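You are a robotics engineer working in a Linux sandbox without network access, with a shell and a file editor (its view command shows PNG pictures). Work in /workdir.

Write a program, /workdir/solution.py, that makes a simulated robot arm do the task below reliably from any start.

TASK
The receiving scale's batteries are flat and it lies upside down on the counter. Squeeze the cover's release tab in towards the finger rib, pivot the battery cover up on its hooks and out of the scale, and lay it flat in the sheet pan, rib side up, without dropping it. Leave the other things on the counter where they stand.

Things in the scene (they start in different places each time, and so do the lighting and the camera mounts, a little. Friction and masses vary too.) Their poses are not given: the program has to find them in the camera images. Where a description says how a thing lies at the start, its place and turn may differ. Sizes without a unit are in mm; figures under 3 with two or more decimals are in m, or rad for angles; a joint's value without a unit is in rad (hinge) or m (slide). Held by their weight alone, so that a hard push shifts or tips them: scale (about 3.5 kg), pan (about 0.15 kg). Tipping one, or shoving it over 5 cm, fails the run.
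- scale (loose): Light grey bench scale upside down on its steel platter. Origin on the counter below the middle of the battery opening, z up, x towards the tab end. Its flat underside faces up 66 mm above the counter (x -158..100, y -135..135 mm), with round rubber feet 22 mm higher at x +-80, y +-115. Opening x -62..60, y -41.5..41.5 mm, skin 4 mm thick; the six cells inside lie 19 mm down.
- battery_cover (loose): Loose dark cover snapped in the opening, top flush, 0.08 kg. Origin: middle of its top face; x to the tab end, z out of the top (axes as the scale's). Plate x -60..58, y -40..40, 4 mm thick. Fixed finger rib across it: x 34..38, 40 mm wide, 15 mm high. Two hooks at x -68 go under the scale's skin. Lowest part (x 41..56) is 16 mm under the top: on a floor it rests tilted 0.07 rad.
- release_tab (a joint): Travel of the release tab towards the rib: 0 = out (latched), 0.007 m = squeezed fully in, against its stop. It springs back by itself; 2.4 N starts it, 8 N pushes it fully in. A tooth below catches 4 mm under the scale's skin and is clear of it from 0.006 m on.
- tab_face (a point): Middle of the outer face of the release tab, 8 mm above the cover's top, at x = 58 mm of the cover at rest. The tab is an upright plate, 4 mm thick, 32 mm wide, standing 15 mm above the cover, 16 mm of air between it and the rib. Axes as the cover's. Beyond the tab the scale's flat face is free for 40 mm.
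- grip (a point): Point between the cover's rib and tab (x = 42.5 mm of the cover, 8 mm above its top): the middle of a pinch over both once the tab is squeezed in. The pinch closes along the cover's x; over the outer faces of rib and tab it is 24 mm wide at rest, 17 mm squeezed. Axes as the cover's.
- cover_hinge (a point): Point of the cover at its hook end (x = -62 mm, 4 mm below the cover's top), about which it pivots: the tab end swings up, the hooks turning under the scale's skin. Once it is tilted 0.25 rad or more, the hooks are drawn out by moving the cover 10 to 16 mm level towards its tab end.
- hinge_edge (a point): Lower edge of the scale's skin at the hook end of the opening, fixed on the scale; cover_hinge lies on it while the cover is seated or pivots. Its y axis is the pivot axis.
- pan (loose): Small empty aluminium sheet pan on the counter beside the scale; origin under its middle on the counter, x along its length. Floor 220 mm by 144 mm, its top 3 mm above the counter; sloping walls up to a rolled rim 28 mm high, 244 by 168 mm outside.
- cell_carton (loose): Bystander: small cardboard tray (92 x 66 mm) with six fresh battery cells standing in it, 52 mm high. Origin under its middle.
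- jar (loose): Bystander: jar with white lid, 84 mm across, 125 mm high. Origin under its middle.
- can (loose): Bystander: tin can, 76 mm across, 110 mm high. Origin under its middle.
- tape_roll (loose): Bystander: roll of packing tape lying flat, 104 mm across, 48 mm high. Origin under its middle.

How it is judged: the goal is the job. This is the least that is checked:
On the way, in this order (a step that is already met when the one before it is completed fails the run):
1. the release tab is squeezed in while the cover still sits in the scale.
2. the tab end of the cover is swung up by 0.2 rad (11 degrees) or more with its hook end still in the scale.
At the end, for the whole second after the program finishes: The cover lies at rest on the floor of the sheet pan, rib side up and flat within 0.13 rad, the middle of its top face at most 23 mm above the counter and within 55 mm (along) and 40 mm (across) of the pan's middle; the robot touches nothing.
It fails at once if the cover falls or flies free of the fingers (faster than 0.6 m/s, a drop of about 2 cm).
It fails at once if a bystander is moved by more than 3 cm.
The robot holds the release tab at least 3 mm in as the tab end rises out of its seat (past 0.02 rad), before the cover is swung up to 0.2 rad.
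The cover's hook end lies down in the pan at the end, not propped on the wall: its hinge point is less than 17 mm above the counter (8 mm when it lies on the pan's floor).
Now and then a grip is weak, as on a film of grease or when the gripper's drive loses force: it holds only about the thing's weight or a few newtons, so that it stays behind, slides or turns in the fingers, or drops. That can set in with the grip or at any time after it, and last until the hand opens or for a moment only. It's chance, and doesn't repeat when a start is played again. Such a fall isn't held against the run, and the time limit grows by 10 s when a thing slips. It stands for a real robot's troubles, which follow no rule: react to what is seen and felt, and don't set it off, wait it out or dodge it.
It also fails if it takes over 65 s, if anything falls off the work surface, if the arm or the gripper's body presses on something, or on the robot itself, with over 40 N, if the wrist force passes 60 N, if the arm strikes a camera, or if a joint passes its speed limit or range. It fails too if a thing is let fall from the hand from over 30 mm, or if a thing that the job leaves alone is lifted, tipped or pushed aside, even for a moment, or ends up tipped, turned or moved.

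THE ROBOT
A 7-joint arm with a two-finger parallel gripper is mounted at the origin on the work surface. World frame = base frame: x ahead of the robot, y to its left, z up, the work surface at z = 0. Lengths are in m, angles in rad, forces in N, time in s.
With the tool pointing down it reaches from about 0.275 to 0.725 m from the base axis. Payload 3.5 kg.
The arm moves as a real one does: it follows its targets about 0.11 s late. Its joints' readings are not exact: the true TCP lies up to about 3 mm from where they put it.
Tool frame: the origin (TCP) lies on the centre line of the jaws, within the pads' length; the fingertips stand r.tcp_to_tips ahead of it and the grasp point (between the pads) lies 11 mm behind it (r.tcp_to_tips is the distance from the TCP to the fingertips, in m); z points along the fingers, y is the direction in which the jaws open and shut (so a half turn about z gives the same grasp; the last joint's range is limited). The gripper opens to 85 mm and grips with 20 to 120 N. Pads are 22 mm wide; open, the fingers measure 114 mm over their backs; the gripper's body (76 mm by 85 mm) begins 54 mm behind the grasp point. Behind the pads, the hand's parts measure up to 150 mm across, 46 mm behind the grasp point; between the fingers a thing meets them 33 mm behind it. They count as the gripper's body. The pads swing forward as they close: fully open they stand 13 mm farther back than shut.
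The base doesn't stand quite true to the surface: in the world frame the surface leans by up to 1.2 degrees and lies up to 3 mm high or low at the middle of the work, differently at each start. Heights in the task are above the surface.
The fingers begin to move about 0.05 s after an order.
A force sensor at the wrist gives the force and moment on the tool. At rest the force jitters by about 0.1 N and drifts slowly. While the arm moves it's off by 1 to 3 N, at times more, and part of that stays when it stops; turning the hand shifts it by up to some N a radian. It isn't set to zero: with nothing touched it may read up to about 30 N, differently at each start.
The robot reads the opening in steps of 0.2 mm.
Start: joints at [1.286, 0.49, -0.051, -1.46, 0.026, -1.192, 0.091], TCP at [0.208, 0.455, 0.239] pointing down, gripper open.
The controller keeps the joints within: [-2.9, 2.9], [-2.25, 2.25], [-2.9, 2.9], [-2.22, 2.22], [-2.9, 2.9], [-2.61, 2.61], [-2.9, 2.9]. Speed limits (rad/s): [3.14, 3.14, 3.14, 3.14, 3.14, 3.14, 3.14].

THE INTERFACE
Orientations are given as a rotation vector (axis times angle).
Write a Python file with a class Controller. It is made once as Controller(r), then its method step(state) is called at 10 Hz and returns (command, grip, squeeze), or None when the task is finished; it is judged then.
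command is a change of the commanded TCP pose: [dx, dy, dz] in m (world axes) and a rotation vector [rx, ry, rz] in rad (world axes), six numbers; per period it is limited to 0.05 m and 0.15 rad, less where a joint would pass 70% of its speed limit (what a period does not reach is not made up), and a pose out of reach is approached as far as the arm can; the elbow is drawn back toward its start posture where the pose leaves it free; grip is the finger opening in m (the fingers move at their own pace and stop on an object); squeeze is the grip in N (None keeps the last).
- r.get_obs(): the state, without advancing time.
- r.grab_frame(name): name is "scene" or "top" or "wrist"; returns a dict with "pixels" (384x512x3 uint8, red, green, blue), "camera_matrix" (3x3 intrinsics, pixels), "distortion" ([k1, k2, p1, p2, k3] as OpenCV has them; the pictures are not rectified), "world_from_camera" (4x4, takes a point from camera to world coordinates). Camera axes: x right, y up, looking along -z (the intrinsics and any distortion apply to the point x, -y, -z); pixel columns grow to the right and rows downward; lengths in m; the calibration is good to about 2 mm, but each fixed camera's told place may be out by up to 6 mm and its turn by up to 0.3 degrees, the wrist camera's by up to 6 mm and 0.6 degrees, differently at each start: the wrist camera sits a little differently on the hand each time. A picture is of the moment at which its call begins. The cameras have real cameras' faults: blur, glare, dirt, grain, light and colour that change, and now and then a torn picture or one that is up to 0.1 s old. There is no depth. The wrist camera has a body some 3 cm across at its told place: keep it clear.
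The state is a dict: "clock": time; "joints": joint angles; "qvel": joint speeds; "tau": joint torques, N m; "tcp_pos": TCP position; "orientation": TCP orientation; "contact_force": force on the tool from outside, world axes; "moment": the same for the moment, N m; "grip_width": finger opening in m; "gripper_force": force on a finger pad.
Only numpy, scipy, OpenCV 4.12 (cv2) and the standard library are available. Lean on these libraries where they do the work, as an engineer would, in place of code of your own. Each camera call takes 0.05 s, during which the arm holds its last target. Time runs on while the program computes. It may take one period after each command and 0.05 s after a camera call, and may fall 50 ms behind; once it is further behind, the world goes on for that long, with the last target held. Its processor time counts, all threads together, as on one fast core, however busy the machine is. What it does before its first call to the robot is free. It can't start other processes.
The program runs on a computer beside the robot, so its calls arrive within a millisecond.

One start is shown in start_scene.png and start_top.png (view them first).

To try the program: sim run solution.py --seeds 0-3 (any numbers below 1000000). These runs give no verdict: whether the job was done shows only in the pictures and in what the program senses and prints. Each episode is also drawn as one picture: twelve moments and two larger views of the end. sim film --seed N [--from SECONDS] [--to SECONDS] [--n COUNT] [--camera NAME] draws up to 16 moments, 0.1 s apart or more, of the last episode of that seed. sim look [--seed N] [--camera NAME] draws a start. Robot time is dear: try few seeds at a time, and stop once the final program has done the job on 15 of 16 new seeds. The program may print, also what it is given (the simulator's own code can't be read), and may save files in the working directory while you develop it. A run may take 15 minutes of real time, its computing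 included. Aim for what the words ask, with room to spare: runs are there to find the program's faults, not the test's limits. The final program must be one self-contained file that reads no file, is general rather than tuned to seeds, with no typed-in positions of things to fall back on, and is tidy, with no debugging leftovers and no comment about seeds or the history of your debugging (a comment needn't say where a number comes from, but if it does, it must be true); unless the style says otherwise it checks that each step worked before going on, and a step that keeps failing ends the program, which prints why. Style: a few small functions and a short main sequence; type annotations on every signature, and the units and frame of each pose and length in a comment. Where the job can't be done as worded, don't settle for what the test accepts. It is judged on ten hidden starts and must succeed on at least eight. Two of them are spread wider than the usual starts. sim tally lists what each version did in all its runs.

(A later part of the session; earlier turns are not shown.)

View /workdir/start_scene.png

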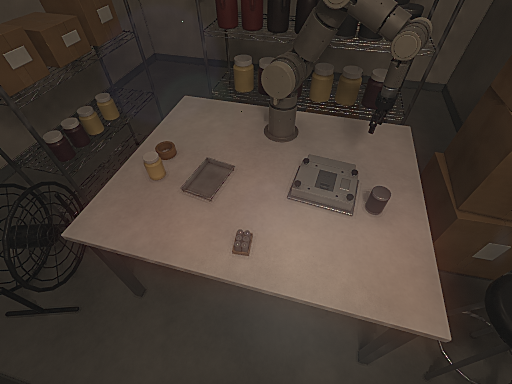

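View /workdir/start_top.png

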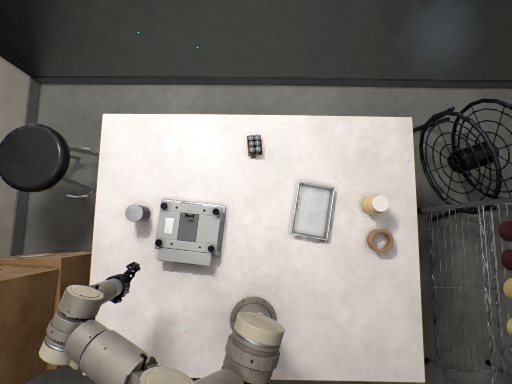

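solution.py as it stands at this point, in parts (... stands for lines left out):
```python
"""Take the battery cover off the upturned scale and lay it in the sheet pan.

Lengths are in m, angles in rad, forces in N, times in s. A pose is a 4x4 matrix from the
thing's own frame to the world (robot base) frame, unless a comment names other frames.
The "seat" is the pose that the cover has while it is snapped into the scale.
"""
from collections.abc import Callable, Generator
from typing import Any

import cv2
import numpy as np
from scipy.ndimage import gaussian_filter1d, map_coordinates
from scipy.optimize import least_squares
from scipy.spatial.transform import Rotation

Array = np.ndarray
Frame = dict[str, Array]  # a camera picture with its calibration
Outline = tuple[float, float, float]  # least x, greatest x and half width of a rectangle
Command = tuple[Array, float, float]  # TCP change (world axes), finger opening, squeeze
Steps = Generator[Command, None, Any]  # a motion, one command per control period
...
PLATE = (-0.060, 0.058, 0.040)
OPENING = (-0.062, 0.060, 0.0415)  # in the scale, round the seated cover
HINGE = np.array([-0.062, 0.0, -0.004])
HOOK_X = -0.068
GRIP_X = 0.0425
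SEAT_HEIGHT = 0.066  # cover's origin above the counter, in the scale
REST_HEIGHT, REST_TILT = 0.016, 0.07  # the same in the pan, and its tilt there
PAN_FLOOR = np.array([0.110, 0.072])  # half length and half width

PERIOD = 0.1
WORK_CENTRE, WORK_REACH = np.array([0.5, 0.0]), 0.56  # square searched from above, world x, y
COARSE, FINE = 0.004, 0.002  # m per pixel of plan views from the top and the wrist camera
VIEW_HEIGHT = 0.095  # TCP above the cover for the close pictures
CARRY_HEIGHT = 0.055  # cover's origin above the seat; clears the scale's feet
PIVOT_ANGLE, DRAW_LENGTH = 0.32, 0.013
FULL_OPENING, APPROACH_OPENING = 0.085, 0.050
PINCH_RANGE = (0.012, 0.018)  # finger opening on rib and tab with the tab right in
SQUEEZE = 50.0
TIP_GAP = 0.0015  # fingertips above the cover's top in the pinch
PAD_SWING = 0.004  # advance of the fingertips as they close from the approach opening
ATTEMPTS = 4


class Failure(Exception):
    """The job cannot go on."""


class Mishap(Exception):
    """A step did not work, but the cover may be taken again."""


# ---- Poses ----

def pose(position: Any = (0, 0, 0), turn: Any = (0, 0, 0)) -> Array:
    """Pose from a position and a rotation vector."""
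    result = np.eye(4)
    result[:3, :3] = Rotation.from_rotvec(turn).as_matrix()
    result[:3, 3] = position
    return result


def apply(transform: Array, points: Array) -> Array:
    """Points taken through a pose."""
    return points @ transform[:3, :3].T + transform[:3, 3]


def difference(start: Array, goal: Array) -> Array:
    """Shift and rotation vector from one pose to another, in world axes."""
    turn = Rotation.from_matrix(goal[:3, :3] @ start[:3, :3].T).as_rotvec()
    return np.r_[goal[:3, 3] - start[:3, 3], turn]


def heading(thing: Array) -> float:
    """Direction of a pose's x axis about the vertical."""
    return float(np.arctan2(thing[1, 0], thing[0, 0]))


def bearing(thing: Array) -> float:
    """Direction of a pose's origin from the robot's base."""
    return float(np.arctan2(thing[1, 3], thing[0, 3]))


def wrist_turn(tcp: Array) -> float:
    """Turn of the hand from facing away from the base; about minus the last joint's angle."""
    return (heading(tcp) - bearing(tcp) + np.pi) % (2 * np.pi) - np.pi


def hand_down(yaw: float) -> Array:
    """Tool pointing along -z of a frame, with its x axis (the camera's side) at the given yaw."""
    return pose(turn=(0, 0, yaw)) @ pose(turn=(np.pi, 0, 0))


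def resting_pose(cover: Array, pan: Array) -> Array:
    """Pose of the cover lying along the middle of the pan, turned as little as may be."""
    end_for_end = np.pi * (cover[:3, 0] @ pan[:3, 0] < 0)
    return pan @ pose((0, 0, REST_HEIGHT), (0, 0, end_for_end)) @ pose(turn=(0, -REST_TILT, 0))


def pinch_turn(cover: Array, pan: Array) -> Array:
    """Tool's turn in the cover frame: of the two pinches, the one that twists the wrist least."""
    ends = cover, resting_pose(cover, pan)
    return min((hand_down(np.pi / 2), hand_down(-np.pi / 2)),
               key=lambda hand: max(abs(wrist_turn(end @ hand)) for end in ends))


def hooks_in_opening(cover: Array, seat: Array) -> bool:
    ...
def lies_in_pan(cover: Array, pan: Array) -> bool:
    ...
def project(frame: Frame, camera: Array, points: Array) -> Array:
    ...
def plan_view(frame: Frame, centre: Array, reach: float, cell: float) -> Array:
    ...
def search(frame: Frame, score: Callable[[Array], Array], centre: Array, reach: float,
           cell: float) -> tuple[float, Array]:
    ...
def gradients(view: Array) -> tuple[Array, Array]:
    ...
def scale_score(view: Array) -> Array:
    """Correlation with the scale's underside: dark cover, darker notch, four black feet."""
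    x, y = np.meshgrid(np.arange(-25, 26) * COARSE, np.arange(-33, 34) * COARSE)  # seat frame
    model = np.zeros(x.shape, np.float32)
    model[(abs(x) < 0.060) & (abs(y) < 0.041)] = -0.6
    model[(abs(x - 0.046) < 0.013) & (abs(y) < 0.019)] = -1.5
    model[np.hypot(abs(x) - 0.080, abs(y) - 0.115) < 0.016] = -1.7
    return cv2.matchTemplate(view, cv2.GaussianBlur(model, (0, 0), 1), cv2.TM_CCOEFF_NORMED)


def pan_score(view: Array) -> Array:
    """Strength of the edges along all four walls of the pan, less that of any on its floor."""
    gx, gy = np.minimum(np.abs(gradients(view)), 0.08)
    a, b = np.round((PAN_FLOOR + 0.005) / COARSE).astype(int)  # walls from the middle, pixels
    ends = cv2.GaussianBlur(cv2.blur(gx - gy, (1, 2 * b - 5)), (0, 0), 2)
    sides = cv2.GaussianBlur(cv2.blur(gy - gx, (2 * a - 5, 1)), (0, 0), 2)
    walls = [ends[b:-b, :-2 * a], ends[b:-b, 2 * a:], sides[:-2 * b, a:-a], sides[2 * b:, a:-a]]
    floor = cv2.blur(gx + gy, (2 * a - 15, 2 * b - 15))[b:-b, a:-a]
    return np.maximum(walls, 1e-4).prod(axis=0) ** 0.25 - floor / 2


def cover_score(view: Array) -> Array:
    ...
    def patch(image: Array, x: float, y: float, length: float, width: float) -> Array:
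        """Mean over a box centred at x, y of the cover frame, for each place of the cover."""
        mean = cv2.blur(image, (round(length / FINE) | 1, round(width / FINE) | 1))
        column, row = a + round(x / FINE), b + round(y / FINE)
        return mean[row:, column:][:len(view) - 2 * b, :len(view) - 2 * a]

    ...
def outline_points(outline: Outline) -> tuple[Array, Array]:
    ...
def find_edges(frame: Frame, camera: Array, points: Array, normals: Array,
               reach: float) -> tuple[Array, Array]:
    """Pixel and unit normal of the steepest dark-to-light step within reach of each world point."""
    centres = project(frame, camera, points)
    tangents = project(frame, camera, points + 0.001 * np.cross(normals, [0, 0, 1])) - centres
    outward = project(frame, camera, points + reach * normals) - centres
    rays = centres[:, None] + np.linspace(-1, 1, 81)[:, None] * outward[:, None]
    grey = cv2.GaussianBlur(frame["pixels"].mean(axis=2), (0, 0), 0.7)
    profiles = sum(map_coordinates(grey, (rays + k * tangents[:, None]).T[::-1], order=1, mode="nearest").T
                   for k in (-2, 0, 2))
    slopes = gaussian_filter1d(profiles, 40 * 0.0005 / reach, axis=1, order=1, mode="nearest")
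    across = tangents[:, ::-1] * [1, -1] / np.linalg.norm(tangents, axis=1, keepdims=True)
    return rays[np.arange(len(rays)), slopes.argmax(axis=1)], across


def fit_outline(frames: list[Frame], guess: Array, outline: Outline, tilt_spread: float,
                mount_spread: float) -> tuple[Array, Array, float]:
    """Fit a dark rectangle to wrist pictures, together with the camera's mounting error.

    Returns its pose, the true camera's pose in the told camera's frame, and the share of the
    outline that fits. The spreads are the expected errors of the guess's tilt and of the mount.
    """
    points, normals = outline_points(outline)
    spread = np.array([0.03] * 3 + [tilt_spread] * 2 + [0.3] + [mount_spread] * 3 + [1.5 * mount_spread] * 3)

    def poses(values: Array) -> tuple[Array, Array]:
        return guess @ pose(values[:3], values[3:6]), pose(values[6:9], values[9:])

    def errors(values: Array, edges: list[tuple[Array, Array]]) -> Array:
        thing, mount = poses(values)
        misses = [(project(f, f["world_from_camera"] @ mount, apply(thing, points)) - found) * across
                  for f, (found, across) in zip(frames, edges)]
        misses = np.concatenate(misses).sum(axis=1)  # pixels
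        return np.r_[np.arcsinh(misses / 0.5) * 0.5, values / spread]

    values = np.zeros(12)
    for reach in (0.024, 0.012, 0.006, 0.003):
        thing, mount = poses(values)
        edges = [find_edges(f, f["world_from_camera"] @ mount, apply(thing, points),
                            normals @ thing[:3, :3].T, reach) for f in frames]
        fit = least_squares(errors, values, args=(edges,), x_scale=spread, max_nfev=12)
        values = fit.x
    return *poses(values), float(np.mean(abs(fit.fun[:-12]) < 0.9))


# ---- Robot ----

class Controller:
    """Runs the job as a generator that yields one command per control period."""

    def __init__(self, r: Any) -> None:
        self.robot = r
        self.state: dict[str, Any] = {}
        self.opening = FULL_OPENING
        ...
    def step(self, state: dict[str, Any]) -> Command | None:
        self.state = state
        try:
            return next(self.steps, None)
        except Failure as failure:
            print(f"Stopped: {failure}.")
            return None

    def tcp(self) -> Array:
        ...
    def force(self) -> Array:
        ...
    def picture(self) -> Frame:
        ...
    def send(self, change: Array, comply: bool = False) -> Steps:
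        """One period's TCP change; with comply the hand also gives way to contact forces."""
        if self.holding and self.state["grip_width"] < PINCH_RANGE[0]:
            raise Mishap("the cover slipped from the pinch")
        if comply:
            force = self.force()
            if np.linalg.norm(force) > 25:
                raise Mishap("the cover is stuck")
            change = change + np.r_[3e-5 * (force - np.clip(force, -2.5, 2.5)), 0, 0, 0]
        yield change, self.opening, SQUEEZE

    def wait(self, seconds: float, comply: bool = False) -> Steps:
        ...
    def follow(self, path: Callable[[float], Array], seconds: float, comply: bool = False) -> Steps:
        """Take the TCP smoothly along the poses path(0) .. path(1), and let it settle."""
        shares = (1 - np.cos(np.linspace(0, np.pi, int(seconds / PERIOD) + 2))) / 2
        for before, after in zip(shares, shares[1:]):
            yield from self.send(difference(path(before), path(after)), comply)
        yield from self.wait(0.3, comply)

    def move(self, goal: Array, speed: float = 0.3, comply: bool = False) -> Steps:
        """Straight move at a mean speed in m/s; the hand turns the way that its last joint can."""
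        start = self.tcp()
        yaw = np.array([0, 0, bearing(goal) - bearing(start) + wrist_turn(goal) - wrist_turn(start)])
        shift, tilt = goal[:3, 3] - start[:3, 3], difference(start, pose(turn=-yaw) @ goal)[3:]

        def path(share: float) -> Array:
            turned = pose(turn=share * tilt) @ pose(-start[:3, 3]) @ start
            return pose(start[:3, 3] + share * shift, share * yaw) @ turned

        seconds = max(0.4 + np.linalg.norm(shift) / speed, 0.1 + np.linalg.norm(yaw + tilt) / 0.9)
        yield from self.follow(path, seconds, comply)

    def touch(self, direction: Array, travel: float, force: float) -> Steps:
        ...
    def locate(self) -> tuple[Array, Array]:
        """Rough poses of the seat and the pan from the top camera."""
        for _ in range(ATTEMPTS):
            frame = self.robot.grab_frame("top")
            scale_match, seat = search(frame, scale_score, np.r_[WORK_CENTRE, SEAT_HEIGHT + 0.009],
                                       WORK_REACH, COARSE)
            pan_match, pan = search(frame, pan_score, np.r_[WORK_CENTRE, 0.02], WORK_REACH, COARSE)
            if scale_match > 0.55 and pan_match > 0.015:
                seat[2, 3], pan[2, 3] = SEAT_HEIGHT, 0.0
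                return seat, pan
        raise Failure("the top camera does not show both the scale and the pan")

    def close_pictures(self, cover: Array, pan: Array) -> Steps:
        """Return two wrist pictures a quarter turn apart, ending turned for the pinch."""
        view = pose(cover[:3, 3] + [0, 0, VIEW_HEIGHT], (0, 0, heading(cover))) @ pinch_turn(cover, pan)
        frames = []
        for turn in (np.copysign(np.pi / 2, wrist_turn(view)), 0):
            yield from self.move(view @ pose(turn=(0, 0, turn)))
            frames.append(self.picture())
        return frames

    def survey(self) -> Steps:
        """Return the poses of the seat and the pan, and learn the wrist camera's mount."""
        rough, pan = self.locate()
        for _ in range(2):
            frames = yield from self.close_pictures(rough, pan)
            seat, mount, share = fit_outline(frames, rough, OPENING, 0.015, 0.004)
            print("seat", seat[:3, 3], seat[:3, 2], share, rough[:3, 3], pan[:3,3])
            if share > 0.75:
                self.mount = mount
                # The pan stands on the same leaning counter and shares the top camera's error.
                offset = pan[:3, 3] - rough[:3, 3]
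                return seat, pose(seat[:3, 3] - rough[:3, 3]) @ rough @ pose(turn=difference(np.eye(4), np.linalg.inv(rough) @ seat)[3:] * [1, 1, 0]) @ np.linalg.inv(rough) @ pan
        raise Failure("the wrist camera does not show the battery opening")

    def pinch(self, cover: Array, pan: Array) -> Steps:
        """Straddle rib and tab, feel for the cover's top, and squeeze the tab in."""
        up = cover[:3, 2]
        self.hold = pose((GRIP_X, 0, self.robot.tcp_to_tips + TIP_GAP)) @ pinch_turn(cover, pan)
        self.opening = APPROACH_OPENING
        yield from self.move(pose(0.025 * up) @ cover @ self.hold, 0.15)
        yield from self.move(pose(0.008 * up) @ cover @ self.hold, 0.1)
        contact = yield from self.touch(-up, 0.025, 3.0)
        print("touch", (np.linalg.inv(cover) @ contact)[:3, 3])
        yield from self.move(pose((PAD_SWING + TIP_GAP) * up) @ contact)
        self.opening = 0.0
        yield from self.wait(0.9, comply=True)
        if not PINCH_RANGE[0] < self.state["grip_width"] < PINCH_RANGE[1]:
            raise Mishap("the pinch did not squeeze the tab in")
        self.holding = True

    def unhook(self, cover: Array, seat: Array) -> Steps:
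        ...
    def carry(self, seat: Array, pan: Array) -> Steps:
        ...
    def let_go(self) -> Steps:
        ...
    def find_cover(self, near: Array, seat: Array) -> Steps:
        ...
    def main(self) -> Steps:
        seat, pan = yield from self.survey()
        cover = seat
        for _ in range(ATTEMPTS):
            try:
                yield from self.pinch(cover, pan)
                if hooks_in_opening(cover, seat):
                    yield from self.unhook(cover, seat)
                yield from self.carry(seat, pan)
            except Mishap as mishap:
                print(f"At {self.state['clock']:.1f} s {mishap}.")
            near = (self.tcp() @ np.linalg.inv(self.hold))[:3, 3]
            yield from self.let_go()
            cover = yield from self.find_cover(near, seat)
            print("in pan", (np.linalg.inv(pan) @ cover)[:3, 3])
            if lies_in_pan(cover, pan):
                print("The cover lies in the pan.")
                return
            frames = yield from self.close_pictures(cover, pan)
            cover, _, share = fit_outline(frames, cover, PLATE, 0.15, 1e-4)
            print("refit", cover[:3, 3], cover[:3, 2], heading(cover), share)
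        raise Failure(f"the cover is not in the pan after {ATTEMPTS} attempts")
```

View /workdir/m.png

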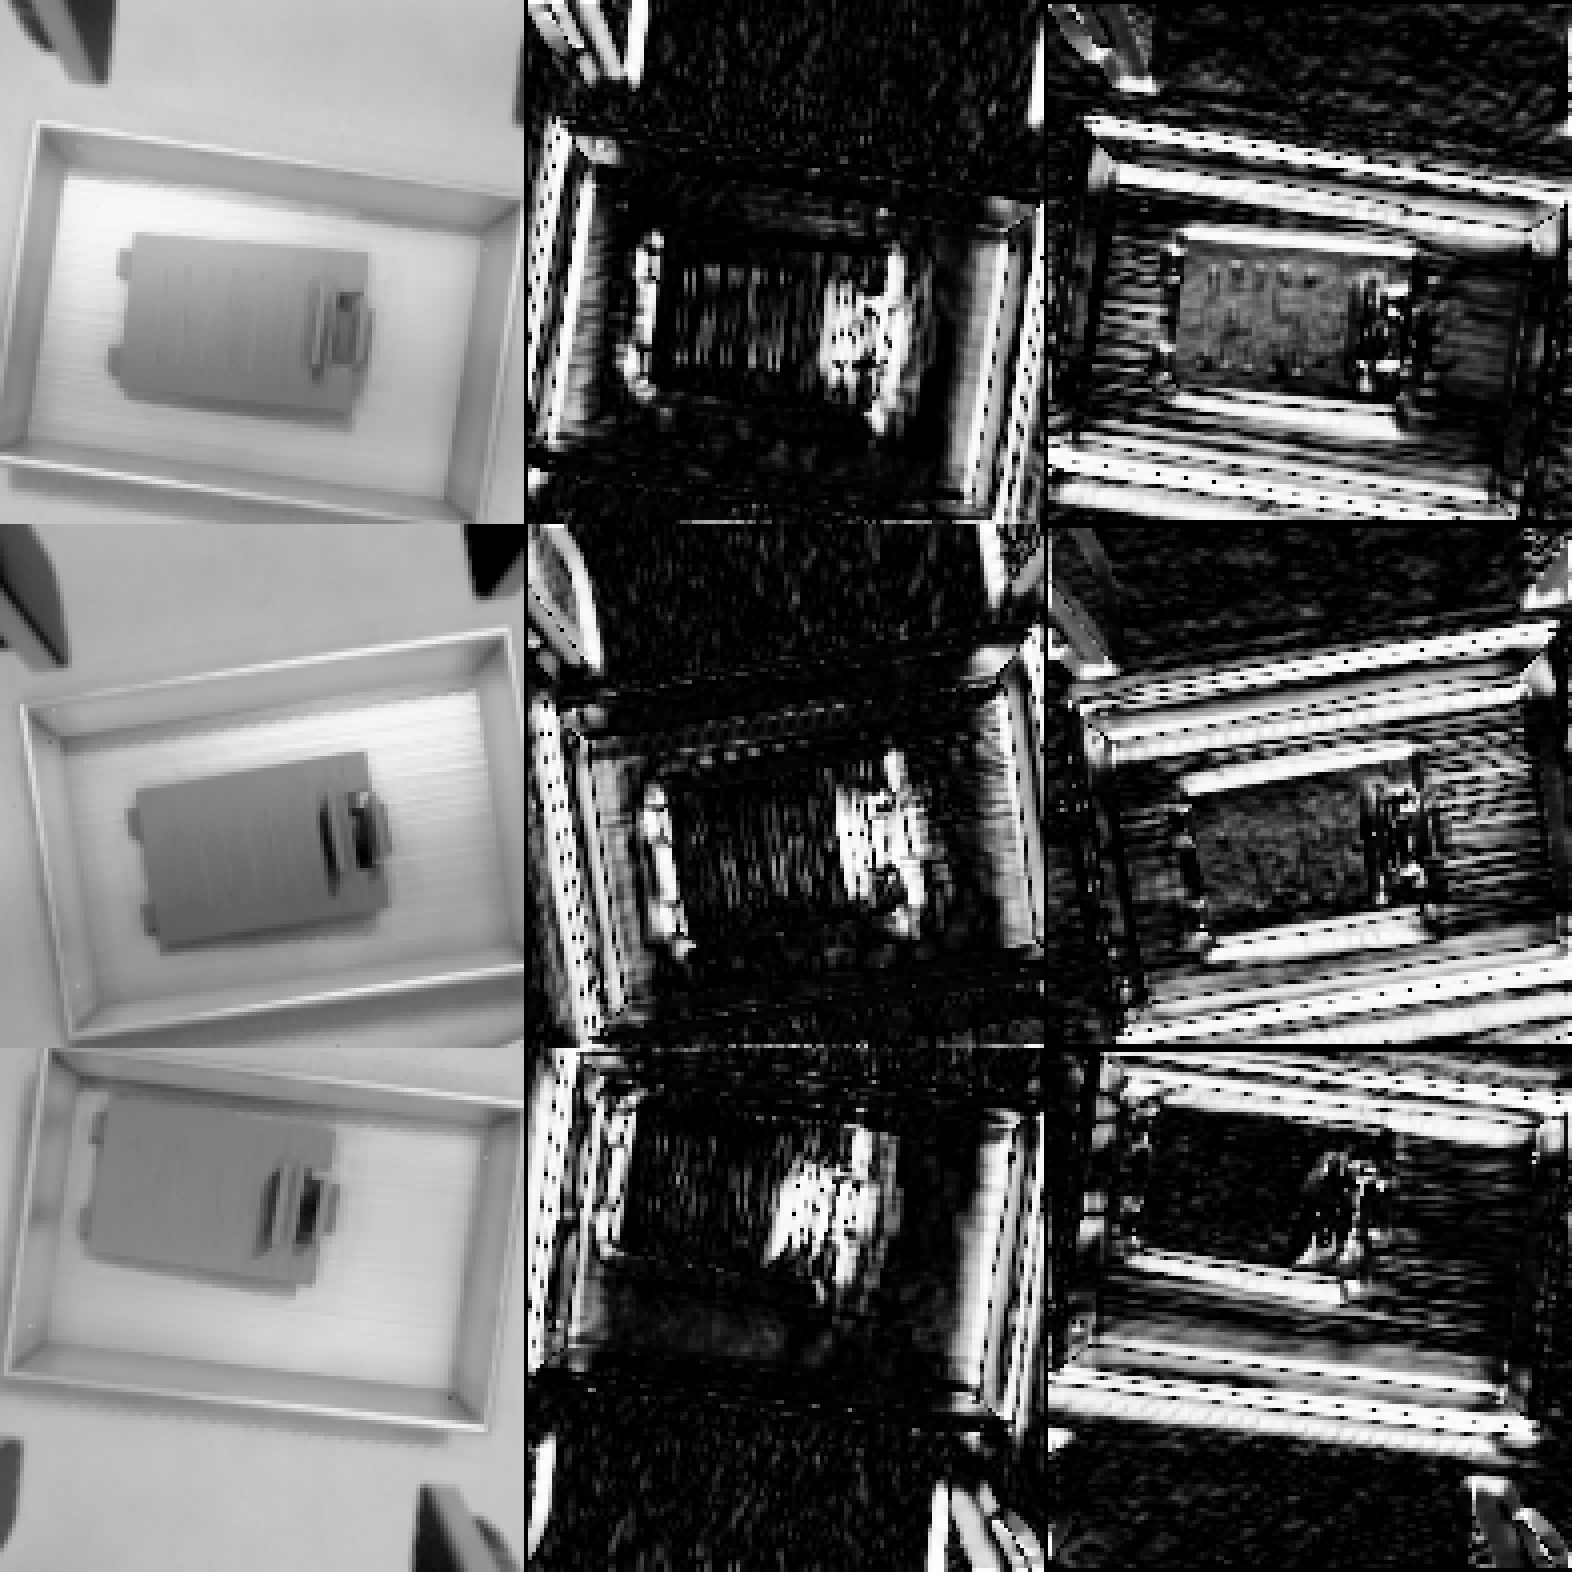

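```bash
cd /workdir; cp solution.py v2.py; cat > solution.py <<'E'
"""Take the battery cover off the upturned scale and lay it in the sheet pan.

Lengths are in m, angles in rad, forces in N, times in s. A pose is a 4x4 matrix from the
thing's own frame to the world (robot base) frame, unless a comment names other frames.
The "seat" is the pose that the cover has while it is snapped into the scale.
"""
from collections.abc import Callable, Generator
from typing import Any, NamedTuple

import cv2
import numpy as np
from scipy.ndimage import gaussian_filter1d, map_coordinates
from scipy.optimize import differential_evolution, least_squares
from scipy.spatial.transform import Rotation

Array = np.ndarray
Command = tuple[Array, float, float]  # TCP change (world axes), finger opening, squeeze
Steps = Generator[Command, None, Any]  # a motion, one command per control period

# Cover frame: origin in the middle of its top, x to the tab end, z out of the top.
HINGE = np.array([-0.062, 0.0, -0.004])
GRIP_X = 0.0425
COVER_CORNERS = np.array([(x, y, 0.0) for x in (-0.068, 0.058) for y in (-0.040, 0.040)])
# Straight edges: start (x, y, z) and end in mm of the cover frame, and the number of samples.
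# Seen from above, the opening's edges and the crests' edges are lighter on their left.
OPENING_EDGES = [((-56, 41.5, 0), (54, 41.5, 0), 14), ((54, -41.5, 0), (-56, -41.5, 0), 14),
                 ((-62, -36, 0), (-62, 36, 0), 10),
                 ((60, 38, 0), (60, 29, 0), 3), ((60, -29, 0), (60, -38, 0), 3)]
PLATE_EDGES = [((-56, 40, 0), (54, 40, 0), 14), ((54, -40, 0), (-56, -40, 0), 14),
               ((-60, -36, 0), (-60, 36, 0), 12),
               ((58, 37, 0), (58, 23, 0), 4), ((58, -23, 0), (58, -37, 0), 4)]
CREST_EDGES = [((34, 17, 15), (34, -17, 15), 9), ((38, -17, 15), (38, 17, 15), 9),  # rib
               ((54, 13, 15), (54, -13, 15), 6), ((58, -13, 15), (58, 13, 15), 6)]  # tab
SEAT_HEIGHT = 0.066  # cover's origin above the counter, in the scale
REST_HEIGHT, REST_TILT = 0.016, 0.07  # the same in the pan, and its tilt there
PAN_FLOOR = np.array([0.110, 0.072])  # half length and half width, pan frame

PERIOD = 0.1
LAST_START = 52.0  # clock after which there is no time for another attempt
WORK_CENTRE, WORK_REACH = np.array([0.5, 0.0]), 0.56  # square searched from above, world x, y
COARSE, FINE = 0.004, 0.002  # m per pixel of plan views from the top and the wrist camera
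VIEW_HEIGHT = 0.095  # TCP above the cover for close pictures
SEARCH_HEIGHT = 0.13  # TCP above the seat when looking for the cover
CARRY_HEIGHT = 0.055  # cover's origin above the seat; clears the scale's feet
PIVOT_ANGLE, DRAW_LENGTH = 0.32, 0.013
FULL_OPENING, APPROACH_OPENING, EMPTY_OPENING = 0.085, 0.050, 0.0015
PINCH_OPENING = (0.012, 0.0175)  # range read with the tab squeezed right in
SQUEEZE = 50.0
TIP_GAP = 0.0015  # fingertips above the cover's top in the pinch
PAD_SWING = 0.004  # advance of the fingertips as they close from the approach opening


class Failure(Exception):
    """The job cannot go on."""


class Mishap(Exception):
    """A step did not work, but the cover may be taken again."""


class Picture(NamedTuple):
    light: Array  # log brightness, free of lens distortion
    matrix: Array  # intrinsics, pixels
    camera: Array  # pose; the camera looks along its -z, y up


# ---- Poses ----

def pose(position: Any = (0, 0, 0), turn: Any = (0, 0, 0)) -> Array:
    """Pose from a position and a rotation vector."""
    result = np.eye(4)
    result[:3, :3] = Rotation.from_rotvec(turn).as_matrix()
    result[:3, 3] = position
    return result


def apply(transform: Array, points: Array) -> Array:
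    """Points taken through a pose."""
    return points @ transform[:3, :3].T + transform[:3, 3]


def difference(start: Array, goal: Array) -> Array:
    """Shift and rotation vector from one pose to another, in world axes."""
    turn = Rotation.from_matrix(goal[:3, :3] @ start[:3, :3].T).as_rotvec()
    return np.r_[goal[:3, 3] - start[:3, 3], turn]


def heading(thing: Array) -> float:
    """Direction of a pose's x axis about the vertical."""
    return float(np.arctan2(thing[1, 0], thing[0, 0]))


def bearing(thing: Array) -> float:
    """Direction of a pose's origin from the robot's base."""
    return float(np.arctan2(thing[1, 3], thing[0, 3]))


def wrist_turn(tcp: Array) -> float:
    """Turn of the hand from facing away from the base; about minus the last joint's angle."""
    return (heading(tcp) - bearing(tcp) + np.pi) % (2 * np.pi) - np.pi


def hand_down(yaw: float) -> Array:
    """Tool pointing along -z of a frame, with its x axis (the camera's side) at the given yaw."""
    return pose(turn=(0, 0, yaw)) @ pose(turn=(np.pi, 0, 0))


def resting_pose(cover: Array, pan: Array) -> Array:
    """Pose of the cover lying along the middle of the pan, turned as little as may be."""
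    end_for_end = np.pi * (cover[:3, 0] @ pan[:3, 0] < 0)
    return pan @ pose((0, 0, REST_HEIGHT), (0, 0, end_for_end)) @ pose(turn=(0, -REST_TILT, 0))


def pinch_turn(cover: Array, pan: Array) -> Array:
    """Tool's turn in the cover frame: of the two pinches, the one that twists the wrist least."""
    ends = cover, resting_pose(cover, pan)
    return min((hand_down(np.pi / 2), hand_down(-np.pi / 2)),
               key=lambda hand: max(abs(wrist_turn(end @ hand)) for end in ends))


def hooks_in_opening(cover: Array, seat: Array) -> bool:
    """Whether the cover's hook end is down in the scale, at or near the hinge edge."""
    local = np.linalg.inv(seat) @ cover
    x, y, z = apply(local, HINGE) - HINGE
    return bool(-0.03 < x < DRAW_LENGTH and abs(y) < 0.01 and z < 0.006 and abs(heading(local)) < 0.3)


def lies_in_pan(cover: Array, pan: Array) -> bool:
    """Whether the cover is down in the pan, near its middle and well clear of its walls."""
    local = np.linalg.inv(pan) @ cover
    return bool(np.all(abs(apply(local, COVER_CORNERS)[:, :2]) < PAN_FLOOR - 0.010)
                and np.all(abs(local[:3, 3]) < [0.040, 0.025, SEAT_HEIGHT]))


# ---- Vision ----

def project(picture: Picture, points: Array) -> Array:
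    """Pixels (column, row) of world points."""
    rays = (apply(np.linalg.inv(picture.camera), points) * [1, -1, -1]) @ picture.matrix.T
    return (rays[..., :2] / rays[..., 2:])


def sample(image: Array, pixels: Array) -> Array:
    """An image's values at a two-dimensional array of pixels."""
    return cv2.remap(image, pixels.astype(np.float32), None, cv2.INTER_LINEAR,
                     borderMode=cv2.BORDER_REPLICATE)


def gradients(image: Array) -> Array:
    """Change of an image per pixel along its rows and down its columns."""
    return np.array([cv2.Sobel(image, cv2.CV_32F, *order) / 8 for order in ((1, 0), (0, 1))])


def search(picture: Picture, score: Callable[[Array], Array], centre: Array, reach: float,
           cell: float) -> tuple[float, Array]:
    """Best score and its pose, over all places and headings in a level square round a world point.

    The score function rates each place of a plan view, cell m per pixel, for heading zero.
    """
    ticks = np.arange(-reach, reach + cell / 2, cell)
    view = sample(picture.light, project(picture, centre + np.dstack(np.meshgrid(ticks, ticks, [0]))))
    middle = (len(view) - 1) / 2
    best = (-np.inf, np.eye(4))
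    for degrees in range(-180, 180, 3):
        turn = cv2.getRotationMatrix2D((middle, middle), degrees, 1)
        scores = score(cv2.warpAffine(view, turn, view.shape, borderMode=cv2.BORDER_REPLICATE))
        _, peak, _, place = cv2.minMaxLoc(scores)
        if peak > best[0]:
            offset = (np.array(place) - (np.array(scores.shape[::-1]) - 1) / 2) * cell
            best = peak, pose(centre, (0, 0, np.radians(degrees))) @ pose([*offset, 0])
    return best


def scale_score(view: Array) -> Array:
    """Correlation with the scale's underside: dark cover, darker notch, four black feet."""
    x, y = np.meshgrid(np.arange(-25, 26) * COARSE, np.arange(-33, 34) * COARSE)  # seat frame
    model = np.zeros(x.shape, np.float32)
    model[(abs(x) < 0.060) & (abs(y) < 0.041)] = -0.6
    model[(abs(x - 0.046) < 0.013) & (abs(y) < 0.019)] = -1.5
    model[np.hypot(abs(x) - 0.080, abs(y) - 0.115) < 0.016] = -1.7
    return cv2.matchTemplate(view, cv2.GaussianBlur(model, (0, 0), 1), cv2.TM_CCOEFF_NORMED)


def pan_score(view: Array) -> Array:
    """Strength of the edges along all four walls of the pan, less that of any on its floor."""
    gx, gy = np.minimum(abs(gradients(view)), 0.08)
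    a, b = np.round((PAN_FLOOR + 0.005) / COARSE).astype(int)  # walls from the middle, pixels
    ends = cv2.GaussianBlur(cv2.blur(gx - gy, (1, 2 * b - 5)), (0, 0), 2)
    sides = cv2.GaussianBlur(cv2.blur(gy - gx, (2 * a - 5, 1)), (0, 0), 2)
    walls = [ends[b:-b, :-2 * a], ends[b:-b, 2 * a:], sides[:-2 * b, a:-a], sides[2 * b:, a:-a]]
    floor = cv2.blur(gx + gy, (2 * a - 15, 2 * b - 15))[b:-b, a:-a]
    return np.maximum(walls, 1e-4).prod(axis=0) ** 0.25 - floor / 2


def cover_score(view: Array) -> Array:
    """Evidence for a cover lying rib side up: its four edges, rib and tab, and a plain plate."""
    squares = gradients(view) ** 2
    across, along = squares / (squares.sum(axis=0) + 0.035 ** 2)  # edges across and along the cover
    a, b = 32, 22  # border without a score, pixels

    def patch(image: Array, x: float, y: float, length: float, width: float) -> Array:
        """Mean over a box centred at x, y of the cover frame, for each place of the cover."""
        mean = cv2.blur(image, (round(length / FINE) | 1, round(width / FINE) | 1))
        return mean[b + round(y / FINE):, a + round(x / FINE):][:len(view) - 2 * b, :len(view) - 2 * a]

    parts = [patch(across - along, x, 0, 0.006, 0.074) for x in (-0.060, 0.058)]
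    parts += [patch(along - across, 0, y, 0.110, 0.006) for y in (-0.040, 0.040)]
    parts += [patch(across - along, GRIP_X, 0, 0.020, 0.030)]
    return np.maximum(parts, 0.02).prod(axis=0) ** 0.2 - patch(along, -0.014, 0, 0.080, 0.062) / 2


def edge_samples(edges: list[tuple]) -> tuple[Array, Array]:
    """Points along edges and the unit normals to their left, in the cover frame."""
    lines = [np.linspace(*edge) / 1000 for edge in edges]
    normals = np.concatenate([np.cross([0, 0, 1], np.gradient(line, axis=0)) for line in lines])
    return np.concatenate(lines), normals / np.linalg.norm(normals, axis=1, keepdims=True)


def find_edges(picture: Picture, points: Array, normals: Array, reach: float) -> tuple[Array, Array]:
    """Pixel and unit normal of the steepest dark-to-light step within reach of each world point."""
    centres = project(picture, points)
    tangents = project(picture, points + 0.001 * np.cross(normals, [0, 0, 1])) - centres
    outward = project(picture, points + reach * normals) - centres
    rays = centres[:, None] + np.linspace(-1, 1, 81)[:, None] * outward[:, None]
    profiles = sum(sample(np.exp(picture.light), rays + k * tangents[:, None]) for k in (-2, 0, 2))
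    slopes = gaussian_filter1d(profiles, 40 * 0.0006 / reach, axis=1, order=1, mode="nearest")
    across = tangents[:, ::-1] * [1, -1] / np.linalg.norm(tangents, axis=1, keepdims=True)
    return rays[np.arange(len(rays)), slopes.argmax(axis=1)], across


def fit_seat(pictures: list[Picture], guess: Array) -> tuple[float, Array, Array]:
    """Fit the battery opening to wrist pictures taken at different turns of the hand.

    Returns the share of the outline that fits, the seat, and the camera's mounting error
    (the true camera's pose in the frame of the told one).
    """
    points, normals = edge_samples(OPENING_EDGES)
    # Expected errors: shift and turn of the guess, then shift and turn of the camera.
    spread = np.array([0.03] * 3 + [0.015, 0.015, 0.3] + [0.004] * 3 + [0.006] * 3)

    def scene(values: Array) -> tuple[Array, list[Picture]]:
        mount = pose(values[6:9], values[9:])
        return guess @ pose(values[:3], values[3:6]), [p._replace(camera=p.camera @ mount) for p in pictures]

    def errors(values: Array, edges: list[tuple[Array, Array]]) -> Array:
        seat, views = scene(values)
        misses = np.concatenate([(project(view, apply(seat, points)) - found) * across
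                                 for view, (found, across) in zip(views, edges)]).sum(axis=1)  # pixels
        return np.r_[np.arcsinh(2 * misses) / 2, values / spread]  # wrong edges count for little

    values = np.zeros(12)
    for reach in (0.024, 0.012, 0.006, 0.003):
        seat, views = scene(values)
        edges = [find_edges(view, apply(seat, points), normals @ seat[:3, :3].T, reach) for view in views]
        fit = least_squares(errors, values, args=(edges,), x_scale=spread, max_nfev=12)
        values = fit.x
    return float(np.mean(abs(fit.fun[:-12]) < 0.9)), scene(values)[0], pose(values[6:9], values[9:])


def fit_cover(pictures: list[Picture], guess: Array) -> tuple[float, Array]:
    """Agreement (up to 1) and pose of the loose cover that best matches the pictures' edges.

    Faint edges count nearly as much as strong ones, as its shadow may be as dark as the cover.
    """
    points, normals = edge_samples(PLATE_EDGES + CREST_EDGES)
    on_crest = points[:, 2] > 0
    slopes = [np.dstack(gradients(cv2.GaussianBlur(p.light, (0, 0), 0.8))) for p in pictures]
    fields = [s / np.sqrt((s ** 2).sum(axis=2, keepdims=True) + 0.015 ** 2) for s in slopes]

    def cost(values: Array) -> Array:
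        """For each column of shift and rotation vector, in the frame of the guess."""
        turns = Rotation.from_rotvec(values[3:].T).as_matrix().transpose(0, 2, 1)
        here, beside = (apply(guess, p @ turns + values[:3].T[:, None])
                        for p in (points, points + 0.001 * normals))
        agreement = []
        for picture, field in zip(pictures, fields):
            pixels = project(picture, here)
            across = project(picture, beside) - pixels
            cosine = (sample(field, pixels) * across).sum(axis=2) / np.linalg.norm(across, axis=2)
            agreement.append(cosine * np.where(on_crest, abs(cosine), cosine))
        return -np.mean(agreement, axis=(0, 2))

    limits = np.array([0.015, 0.015, 0.035, 0.45, 0.45, 0.12])
    fit = differential_evolution(cost, np.c_[-limits, limits], strategy="rand1bin", popsize=40, maxiter=120,
                                 tol=0.003, mutation=(0.3, 0.8), recombination=0.9, rng=0,
                                 vectorized=True, updating="deferred", polish=False)
    return -float(fit.fun), guess @ pose(fit.x[:3], fit.x[3:])


# ---- Robot ----

class Controller:
    """Runs the job as a generator that yields one command per control period."""

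    def __init__(self, r: Any) -> None:
        self.robot = r
        self.state: dict[str, Any] = {}
        self.opening = FULL_OPENING
        self.holding = False
        self.force_zero = np.zeros(3)  # wrist force with nothing touched, world axes
        self.mount = np.eye(4)  # true wrist camera in the frame of the told one
        self.hold = np.eye(4)  # TCP in the cover frame during the pinch
        self.cover = np.eye(4)  # where the cover was last seen or firmly held
        self.steps = self.main()

    def step(self, state: dict[str, Any]) -> Command | None:
        self.state = state
        try:
            return next(self.steps, None)
        except Failure as failure:
            print(f"Stopped: {failure}.")
            return None

    def main(self) -> Steps:
        seat, pan = yield from self.survey()
        self.cover = seat
        while True:
            try:
                yield from self.take_to_pan(seat, pan)
            except Mishap as mishap:
                print(f"At {self.state['clock']:.1f} s {mishap}.")
            yield from self.put_down()
            picture = yield from self.find_cover(seat, pan)
            if lies_in_pan(self.cover, pan):
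                print("The cover lies in the pan.")
                return
            if self.state["clock"] > LAST_START:
                raise Failure("the cover is not in the pan, and there is no time to try again")
            pictures = yield from self.close_pictures(self.cover, pan)
            q, self.cover = fit_cover([picture, *pictures], self.cover)
            print("DBG refit", q, (np.linalg.inv(seat) @ self.cover)[:3, 3], self.cover[:3, 2], hooks_in_opening(self.cover, seat))

    # Finding things

    def picture(self, name: str) -> Picture:
        """A picture from the named camera; the wrist camera's pose is corrected for its mount."""
        frame = self.robot.grab_frame(name)
        grey = frame["pixels"].mean(axis=2, dtype=np.float32)
        grey = cv2.undistort(grey, frame["camera_matrix"], frame["distortion"])
        camera = frame["world_from_camera"] @ (self.mount if name == "wrist" else np.eye(4))
        return Picture(np.log(cv2.GaussianBlur(grey, (0, 0), 0.5) + 8), frame["camera_matrix"], camera)

    def locate(self) -> tuple[Array, Array]:
        """Rough, level poses of the seat and the pan from the top camera."""
        for _ in range(4):
            top = self.picture("top")
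            # Each is searched at the mean world height of the features that show it.
            scale_match, seat = search(top, scale_score, np.r_[WORK_CENTRE, 0.075], WORK_REACH, COARSE)
            pan_match, pan = search(top, pan_score, np.r_[WORK_CENTRE, 0.020], WORK_REACH, COARSE)
            print("DBG top", scale_match, pan_match)
            if scale_match > 0.6 and pan_match > 0.02:
                seat[2, 3], pan[2, 3] = SEAT_HEIGHT, 0.0
                return seat, pan
        raise Failure("the top camera does not show both the scale and the pan")

    def close_pictures(self, cover: Array, pan: Array) -> Steps:
        """Return two wrist pictures a quarter turn apart, ending turned for the pinch."""
        view = pose(cover[:3, 3] + [0, 0, VIEW_HEIGHT], (0, 0, heading(cover))) @ pinch_turn(cover, pan)
        pictures = []
        for turn in (np.copysign(np.pi / 2, wrist_turn(view)), 0):
            yield from self.move(view @ pose(turn=(0, 0, turn)))
            pictures.append(self.picture("wrist"))
        return pictures

    def survey(self) -> Steps:
        """Return the poses of the seat and the pan, and learn the wrist camera's mount."""
        rough, pan = self.locate()
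        for _ in range(3):
            pictures = yield from self.close_pictures(rough, pan)
            share, seat, mount = fit_seat(pictures, rough)
            print("DBG seat", share, seat[:3, 3], seat[:3, 2], rough[:3, 3], pan[:3, 3])
            if share > 0.85 and seat[2, 2] > np.cos(0.04):
                self.mount = mount
                # The pan stands on the same leaning counter and shares the top camera's error.
                unturned = seat @ pose(turn=(0, 0, heading(rough) - heading(seat)))
                return seat, unturned @ np.linalg.inv(rough) @ pan
        raise Failure("the wrist camera does not show the battery opening")

    def find_cover(self, seat: Array, pan: Array) -> Steps:
        """Look for the cover where it last was, then along its way; return the picture showing it."""
        start, end = seat[:2, 3], pan[:2, 3]
        for place in (self.cover[:2, 3], self.cover[:2, 3], (start + end) / 2, start, end):
            view = pose([*place, seat[2, 3] + SEARCH_HEIGHT]) @ hand_down(heading(self.tcp()))
            yield from self.move(view @ pose((-0.03, 0, 0)))  # clear of the fingers in the picture
            picture = self.picture("wrist")
            heights = seat[2, 3] + np.array([-0.048, -0.025, 0.0, 0.025])  # counter to scale's feet
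            found = [search(picture, cover_score, np.r_[place, z], 0.17, FINE) for z in heights]
            match, guess = max(found, key=lambda result: result[0])
            agreement, cover = fit_cover([picture], guess)
            print("DBG found", self.state["clock"], match, agreement, (np.linalg.inv(pan) @ cover)[:3, 3])
            if match > 0.3 and agreement > 0.66:
                self.cover = cover
                return picture
        raise Failure("the cover is not to be seen lying rib side up")

    # Handling the cover

    def take_to_pan(self, seat: Array, pan: Array) -> Steps:
        """Pinch the cover, free it from the scale and bring it just above the pan's floor."""
        local = np.linalg.inv(seat) @ self.cover
        hooked = hooks_in_opening(self.cover, seat)
        yield from self.pinch(pan)
        if hooked:
            yield from self.pivot(PIVOT_ANGLE - np.arcsin(local[2, 0]))
            draw = HINGE[0] + DRAW_LENGTH - apply(local, HINGE)[0]
            yield from self.move(pose(draw * seat[:3, 0]) @ self.tcp(), 0.03, comply=True)
            self.check_pinch("the grip weakened as the cover came off its hooks")
        yield from self.move(pose((0, 0, 0.025)) @ self.tcp(), 0.05, comply=True)
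        yield from self.carry(resting_pose(self.cover, pan), seat[2, 3] + CARRY_HEIGHT)

    def pinch(self, pan: Array) -> Steps:
        """Straddle rib and tab, feel for the cover's top, and squeeze the tab in."""
        up = self.cover[:3, 2]
        self.hold = pose((GRIP_X, 0, self.robot.tcp_to_tips + TIP_GAP)) @ pinch_turn(self.cover, pan)
        self.opening = APPROACH_OPENING
        yield from self.move(pose(0.025 * up) @ self.cover @ self.hold, 0.15)
        yield from self.move(pose(0.007 * up) @ self.cover @ self.hold, 0.1)
        contact = yield from self.touch(-up, 0.03, 3.0)
        if contact is None:
            raise Mishap("the fingers did not meet the cover")
        print("DBG touch", (np.linalg.inv(self.cover) @ contact)[:3, 3])
        yield from self.move(pose((PAD_SWING + TIP_GAP) * up) @ contact)
        self.opening = 0.0
        yield from self.wait(0.9, comply=True)
        self.check_pinch("the pinch did not squeeze the tab in")
        self.holding = True

    def pivot(self, angle: float) -> Steps:
        """Swing the held cover's tab end up about its hinge."""
        from_hinge = pose(-HINGE) @ self.hold  # TCP in a frame at the hinge, with the cover's axes
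        hinge = self.tcp() @ np.linalg.inv(from_hinge)
        yield from self.follow(lambda share: hinge @ pose(turn=(0, -share * angle, 0)) @ from_hinge,
                               1.8, comply=True)

    def carry(self, rest: Array, height: float) -> Steps:
        """Take the held cover across at a world height, then down to just above its resting pose."""
        for over in (self.cover, rest):
            raised = pose([*over[:2, 3], height], (0, 0, heading(over))) @ pose(turn=(0, -REST_TILT, 0))
            yield from self.move(raised @ self.hold, 0.25)
        yield from self.move(pose((0, 0, 0.018)) @ rest @ self.hold, 0.12)

    def put_down(self) -> Steps:
        """Lower what the fingers hold until it rests, then open them and draw them back."""
        if self.holding:
            self.holding = False
            contact = yield from self.touch(np.array([0, 0, -1.0]), 0.06, 5.0)
            if contact is None:
                raise Failure("nothing was felt under the cover, so it was not let go")
            print("DBG down", contact[2, 3] - self.tcp()[2, 3], (self.cover @ self.hold)[2, 3] - contact[2, 3])
        self.opening = APPROACH_OPENING
        yield from self.wait(0.5)
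        yield from self.move(self.tcp() @ pose((0, 0, -0.03)), 0.1)
        self.opening = FULL_OPENING

    # Sensing and moving

    def tcp(self) -> Array:
        return pose(self.state["tcp_pos"], self.state["orientation"])

    def force(self) -> Array:
        """Contact force on the tool, world axes."""
        return self.state["contact_force"] - self.force_zero

    def pinched(self) -> bool:
        return PINCH_OPENING[0] < self.state["grip_width"] < PINCH_OPENING[1]

    def check_pinch(self, complaint: str) -> None:
        if not self.pinched():
            raise Mishap(complaint)

    def send(self, change: Array, comply: bool = False) -> Steps:
        """One period's TCP change; with comply the hand also gives way to contact forces."""
        if self.holding and self.pinched():
            self.cover = self.tcp() @ np.linalg.inv(self.hold)
        if self.holding and self.state["grip_width"] < EMPTY_OPENING:
            self.holding = False
            raise Mishap("the cover slipped from the fingers")
        if comply:
            force = self.force()
            if np.linalg.norm(force) > 25:
                raise Mishap("the cover is stuck")
            change = change + np.r_[3e-5 * (force - np.clip(force, -2.5, 2.5)), 0, 0, 0]  # m per N
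        yield change, self.opening, SQUEEZE

    def wait(self, seconds: float, comply: bool = False) -> Steps:
        for _ in range(round(seconds / PERIOD)):
            yield from self.send(np.zeros(6), comply)

    def follow(self, path: Callable[[float], Array], seconds: float, comply: bool = False) -> Steps:
        """Take the TCP smoothly along the poses path(0) .. path(1), and let it settle."""
        shares = (1 - np.cos(np.linspace(0, np.pi, int(seconds / PERIOD) + 2))) / 2
        for before, after in zip(shares, shares[1:]):
            yield from self.send(difference(path(before), path(after)), comply)
        yield from self.wait(0.3, comply)

    def move(self, goal: Array, speed: float = 0.3, comply: bool = False) -> Steps:
        """Straight move at a mean speed in m/s; the hand turns the way that its last joint can."""
        start = self.tcp()
        yaw = np.array([0, 0, bearing(goal) - bearing(start) + wrist_turn(goal) - wrist_turn(start)])
        shift, tilt = goal[:3, 3] - start[:3, 3], difference(start, pose(turn=-yaw) @ goal)[3:]

        def path(share: float) -> Array:
            tilted = pose(turn=share * tilt) @ pose(-start[:3, 3]) @ start
            return pose(start[:3, 3] + share * shift, share * yaw) @ tilted

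        seconds = max(0.4 + np.linalg.norm(shift) / speed, 0.1 + np.linalg.norm(yaw + tilt) / 0.9)
        yield from self.follow(path, seconds, comply)

    def touch(self, direction: Array, travel: float, force: float) -> Steps:
        """Creep along a unit world direction; return the TCP pose where the force is met, or None."""
        stride = 0.0006  # per period
        self.force_zero = self.state["contact_force"].copy()
        for _ in range(int(travel / stride)):
            yield from self.send(np.r_[stride * direction, 0, 0, 0])
            if -self.force() @ direction > force:
                contact = self.tcp()
                yield from self.send(np.r_[-2 * stride * direction, 0, 0, 0])  # the arm lags its target
                yield from self.wait(0.2)
                return contact
        return None
E
sed -i 's/from scipy.ndimage import gaussian_filter1d, map_coordinates/from scipy.ndimage import gaussian_filter1d/; s/return (rays\[..., :2\] \/ rays\[..., 2:\])/return rays[..., :2] \/ rays[..., 2:]/' solution.py
cat > t11.py <<'E'
from solution import *
import pickle,glob,time,sys
np.set_printoptions(precision=3,suppress=True)
class R:
    def grab_frame(s,n): return s.f
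r=R(); c=Controller(r)
def pic(e): r.f=e[2]; return c.picture(e[0])
def draw(p,T):
    im=cv2.cvtColor(np.clip(np.exp(p.light)-8,0,255).astype(np.uint8),cv2.COLOR_GRAY2BGR)
    for e in PLATE_EDGES+CREST_EDGES[::2]: cv2.polylines(im,[np.round(16*project(p,apply(T,np.array(e[:2])/1000))).astype(np.int32)],False,(0,0,255),1,cv2.LINE_AA,4)
    return im
if __name__=='__main__':
  for p in sorted(glob.glob('d/r_*')):
    log,fr=pickle.load(open(p,'rb')); c.mount=np.eye(4); r.f=fr[0][2]
    g,pan=c.locate(); q,seat,c.mount=fit_seat([pic(fr[1]),pic(fr[2])],g); print(p,round(q,2),seat[:3,3],seat[:3,2])
    for i in ([8,10] if '213813' in p else range(3,min(6,len(fr)))):
        P=pic(fr[i]); t=time.process_time()
        m,g=max([search(P,cover_score,np.r_[fr[i][1]['tcp_pos'][:2],seat[2,3]+z],.17,FINE) for z in (-.048,-.025,0,.025)],key=lambda x:x[0])
        a,T=fit_cover([P],g); print('    ',i,np.array([m,a,time.process_time()-t]),(np.linalg.inv(seat)@T)[:3,3],round(heading(T),2))
  st,F=pickle.load(open(sorted(glob.glob('d/p0_*'))[0],'rb'))
  for p in sorted(glob.glob('tops/*')):
    r.f=dict(F['top'],pixels=cv2.imread(p)[...,::-1]); s,pn=c.locate(); print(p,s[:2,3],round(heading(s),2),pn[:2,3])
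E
python3 t11.py | awk '/DBG/{printf "%.2f %.3f ",$3,$4;next}1'
```

```text
0.87 0.026 d/r_213813.82.pk 1.0 [ 0.465 -0.307  0.061] [-0.002  0.004  1.   ]
     8 [0.569 0.814 0.731] [-0.387  0.54  -0.054] -0.11
     10 [0.27  0.558 0.7  ] [-0.022 -0.047  0.027] 1.03
0.91 0.042 d/r_214086.09.pk 1.0 [0.497 0.291 0.062] [-0.002  0.005  1.   ]
     3 [0.625 0.859 0.587] [-0.084 -0.489 -0.043] 0.13
0.80 0.041 d/r_214086.11.pk 0.99 [0.487 0.158 0.069] [ 0.01  -0.005  1.   ]
     3 [0.549 0.818 0.699] [ 0.157 -0.437 -0.054] -0.19
     4 [0.657 0.849 0.798] [ 0.158 -0.437 -0.048] -0.2
     5 [0.5   0.702 0.855] [ 0.156 -0.437 -0.052] -0.2
0.90 0.036 d/r_214086.15.pk 1.0 [0.567 0.087 0.068] [-0.003  0.009  1.   ]
     3 [0.601 0.808 0.663] [-0.075 -0.282 -0.043] -0.18
     4 [0.621 0.854 0.716] [-0.071 -0.286 -0.052] -0.16
     5 [0.619 0.837 0.66 ] [-0.072 -0.286 -0.047] -0.15
0.87 0.046 d/r_214086.26.pk 1.0 [ 0.48  -0.229  0.062] [ 0.006 -0.01   1.   ]
     3 [0.617 0.781 0.584] [-0.194  0.299 -0.042] -0.14
0.92 0.044 d/r_214109.69.pk 1.0 [0.448 0.296 0.068] [0.006 0.008 1.   ]
     3 [0.452 0.813 0.714] [ 0.24  -0.382 -0.054] 0.11
0.93 0.044 d/r_214109.91.pk 1.0 [ 0.595 -0.216  0.066] [ 0.002 -0.011  1.   ]
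     3 [0.566 0.843 0.677] [-0.229  0.435 -0.049] 0.06
0.80 0.042 d/r_214215.50.pk 1.0 [0.556 0.236 0.064] [-0.001  0.005  1.   ]
     3 [0.656 0.934 0.837] [-0.003 -0.002  0.021] 0.02
     4 [0.606 0.892 1.017] [-0.002 -0.001  0.012] 0.04
     5 [0.676 0.939 0.724] [-0.005  0.001  0.007] 0.03
0.93 0.042 d/r_214237.17.pk 0.99 [ 0.564 -0.241  0.07 ] [0.014 0.004 1.   ]
     3 [0.701 0.884 0.756] [ 0.006 -0.001  0.005] -0.47
     4 [0.64  0.864 0.711] [0.005 0.    0.012] -0.49
     5 [0.731 0.89  0.821] [ 0.006 -0.001  0.008] -0.48
0.85 0.042 d/r_214262.52.pk 1.0 [0.554 0.156 0.06 ] [0.008 0.004 1.   ]
     3 [0.683 0.892 0.693] [-0.069 -0.346 -0.053] 0.16
0.87 0.037 d/r_214286.53.pk 1.0 [ 0.477 -0.291  0.074] [0.    0.007 1.   ]
     3 [0.697 0.861 0.554] [-0.139  0.539 -0.044] -0.2
0.86 0.036 d/r_214320.80.pk 1.0 [0.484 0.284 0.066] [-0.002 -0.01   1.   ]
     3 [0.698 0.872 0.655] [ 0.004 -0.001  0.007] 0.02
     4 [0.583 0.933 0.64 ] [0.004 0.    0.015] 0.01
     5 [0.649 0.898 0.604] [ 0.005 -0.001  0.008] 0.02
0.91 0.041 d/r_214346.55.pk 1.0 [ 0.425 -0.257  0.069] [0.012 0.    1.   ]
     3 [0.615 0.827 0.697] [ 0.068  0.331 -0.025] 0.12
     4 [0.617 0.841 0.805] [ 0.069  0.335 -0.028] 0.13
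     5 [0.534 0.75  0.698] [ 0.069  0.333 -0.057] 0.15
0.90 0.029 d/r_214373.58.pk 1.0 [ 0.562 -0.156  0.065] [0.007 0.002 1.   ]
     3 [0.406 0.699 0.74 ] [-0.002  0.113  0.011] 0.04
     4 [0.226 0.533 0.671] [-0.011  0.41  -0.05 ] -1.76
     5 [0.373 0.512 0.871] [-0.011  0.439 -0.025] -1.81
0.90 0.039 tops/t_01.png [0.562 0.253] 0.52 [ 0.415 -0.164]
0.95 0.037 tops/t_02.png [ 0.573 -0.194] -0.52 [0.542 0.279]
0.91 0.041 tops/t_03.png [0.435 0.241] 0.05 [ 0.548 -0.21 ]
0.90 0.039 tops/t_04.png [ 0.547 -0.295] -0.52 [0.59  0.132]
0.85 0.046 tops/t_05.png [0.468 0.298] -0.26 [ 0.513 -0.113]
0.89 0.033 tops/t_06.png [ 0.523 -0.113] -0.16 [0.663 0.212]
0.93 0.046 tops/t_07.png [0.551 0.178] -0.37 [ 0.406 -0.113]
0.91 0.041 tops/t_08.png [ 0.488 -0.105] 0.31 [0.481 0.356]
0.92 0.037 tops/t_09.png [0.609 0.195] 0.31 [ 0.467 -0.127]
0.91 0.029 tops/t_10.png [ 0.516 -0.313] -0.47 [0.483 0.179]
0.87 0.026 tops/t_11.png [ 0.457 -0.316] -0.58 [0.426 0.348]
0.92 0.035 tops/t_12.png [0.571 0.1  ] -0.42 [ 0.394 -0.133]
0.80 0.043 tops/t_13.png [0.494 0.162] -0.31 [ 0.519 -0.294]
0.90 0.041 tops/t_14.png [0.527 0.31 ] 0.37 [ 0.645 -0.173]
0.89 0.048 tops/t_15.png [ 0.481 -0.235] -0.58 [0.488 0.114]
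0.91 0.045 tops/t_16.png [0.437 0.289] -0.16 [ 0.609 -0.125]
0.93 0.046 tops/t_17.png [ 0.594 -0.233] -0.21 [0.456 0.24 ]
0.87 0.051 tops/t_18.png [0.68  0.127] -0.52 [ 0.572 -0.3  ]
0.91 0.048 tops/t_19.png [0.576 0.271] -0.58 [ 0.492 -0.08 ]
0.81 0.044 tops/t_20.png [0.576 0.256] 0.0 [ 0.434 -0.144]
0.91 0.043 tops/t_21.png [ 0.551 -0.223] -0.52 [0.447 0.332]
0.85 0.043 tops/t_22.png [0.557 0.151] 0.16 [ 0.562 -0.207]
0.87 0.037 tops/t_23.png [ 0.479 -0.284] -0.52 [0.616 0.249]
0.85 0.037 tops/t_24.png [0.494 0.277] -0.05 [ 0.414 -0.325]
0.90 0.043 tops/t_25.png [ 0.44 -0.25] -0.16 [0.591 0.094]
0.90 0.030 tops/t_26.png [ 0.562 -0.159] 0.21 [0.498 0.258]
0.93 0.040 tops/t_27.png [0.585 0.193] -0.26 [ 0.44  -0.124]
0.89 0.046 tops/t_28.png [ 0.496 -0.279] -0.58 [0.564 0.213]
0.91 0.045 tops/t_29.png [ 0.486 -0.129] -0.26 [0.394 0.202]
0.90 0.044 tops/t_30.png [ 0.441 -0.284] 0.1 [0.452 0.388]
0.90 0.038 tops/t_31.png [0.594 0.244] -0.1 [ 0.563 -0.293]
0.68 0.041 tops/t_32.png [0.598 0.29 ] -0.21 [ 0.49  -0.261]
0.88 0.052 tops/t_33.png [0.569 0.264] -0.31 [ 0.608 -0.164]
0.91 0.043 tops/t_34.png [ 0.407 -0.205] 0.16 [0.44  0.263]
0.89 0.046 tops/t_35.png [0.466 0.091] 0.52 [ 0.518 -0.216]
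0.89 0.048 tops/t_36.png [ 0.586 -0.249] -0.16 [0.478 0.175]
0.87 0.038 tops/t_37.png [0.557 0.218] 0.26 [ 0.611 -0.248]
0.92 0.051 tops/t_38.png [ 0.433 -0.24 ] 0.1 [0.669 0.163]
0.89 0.033 tops/t_39.png [0.422 0.282] -0.26 [ 0.507 -0.135]
0.87 0.050 tops/t_40.png [0.493 0.189] -0.52 [ 0.466 -0.271]
0.85 0.036 tops/t_41.png [ 0.474 -0.177] 0.37 [0.62  0.312]
0.89 0.046 tops/t_42.png [ 0.54  -0.286] 0.21 [0.492 0.236]
```

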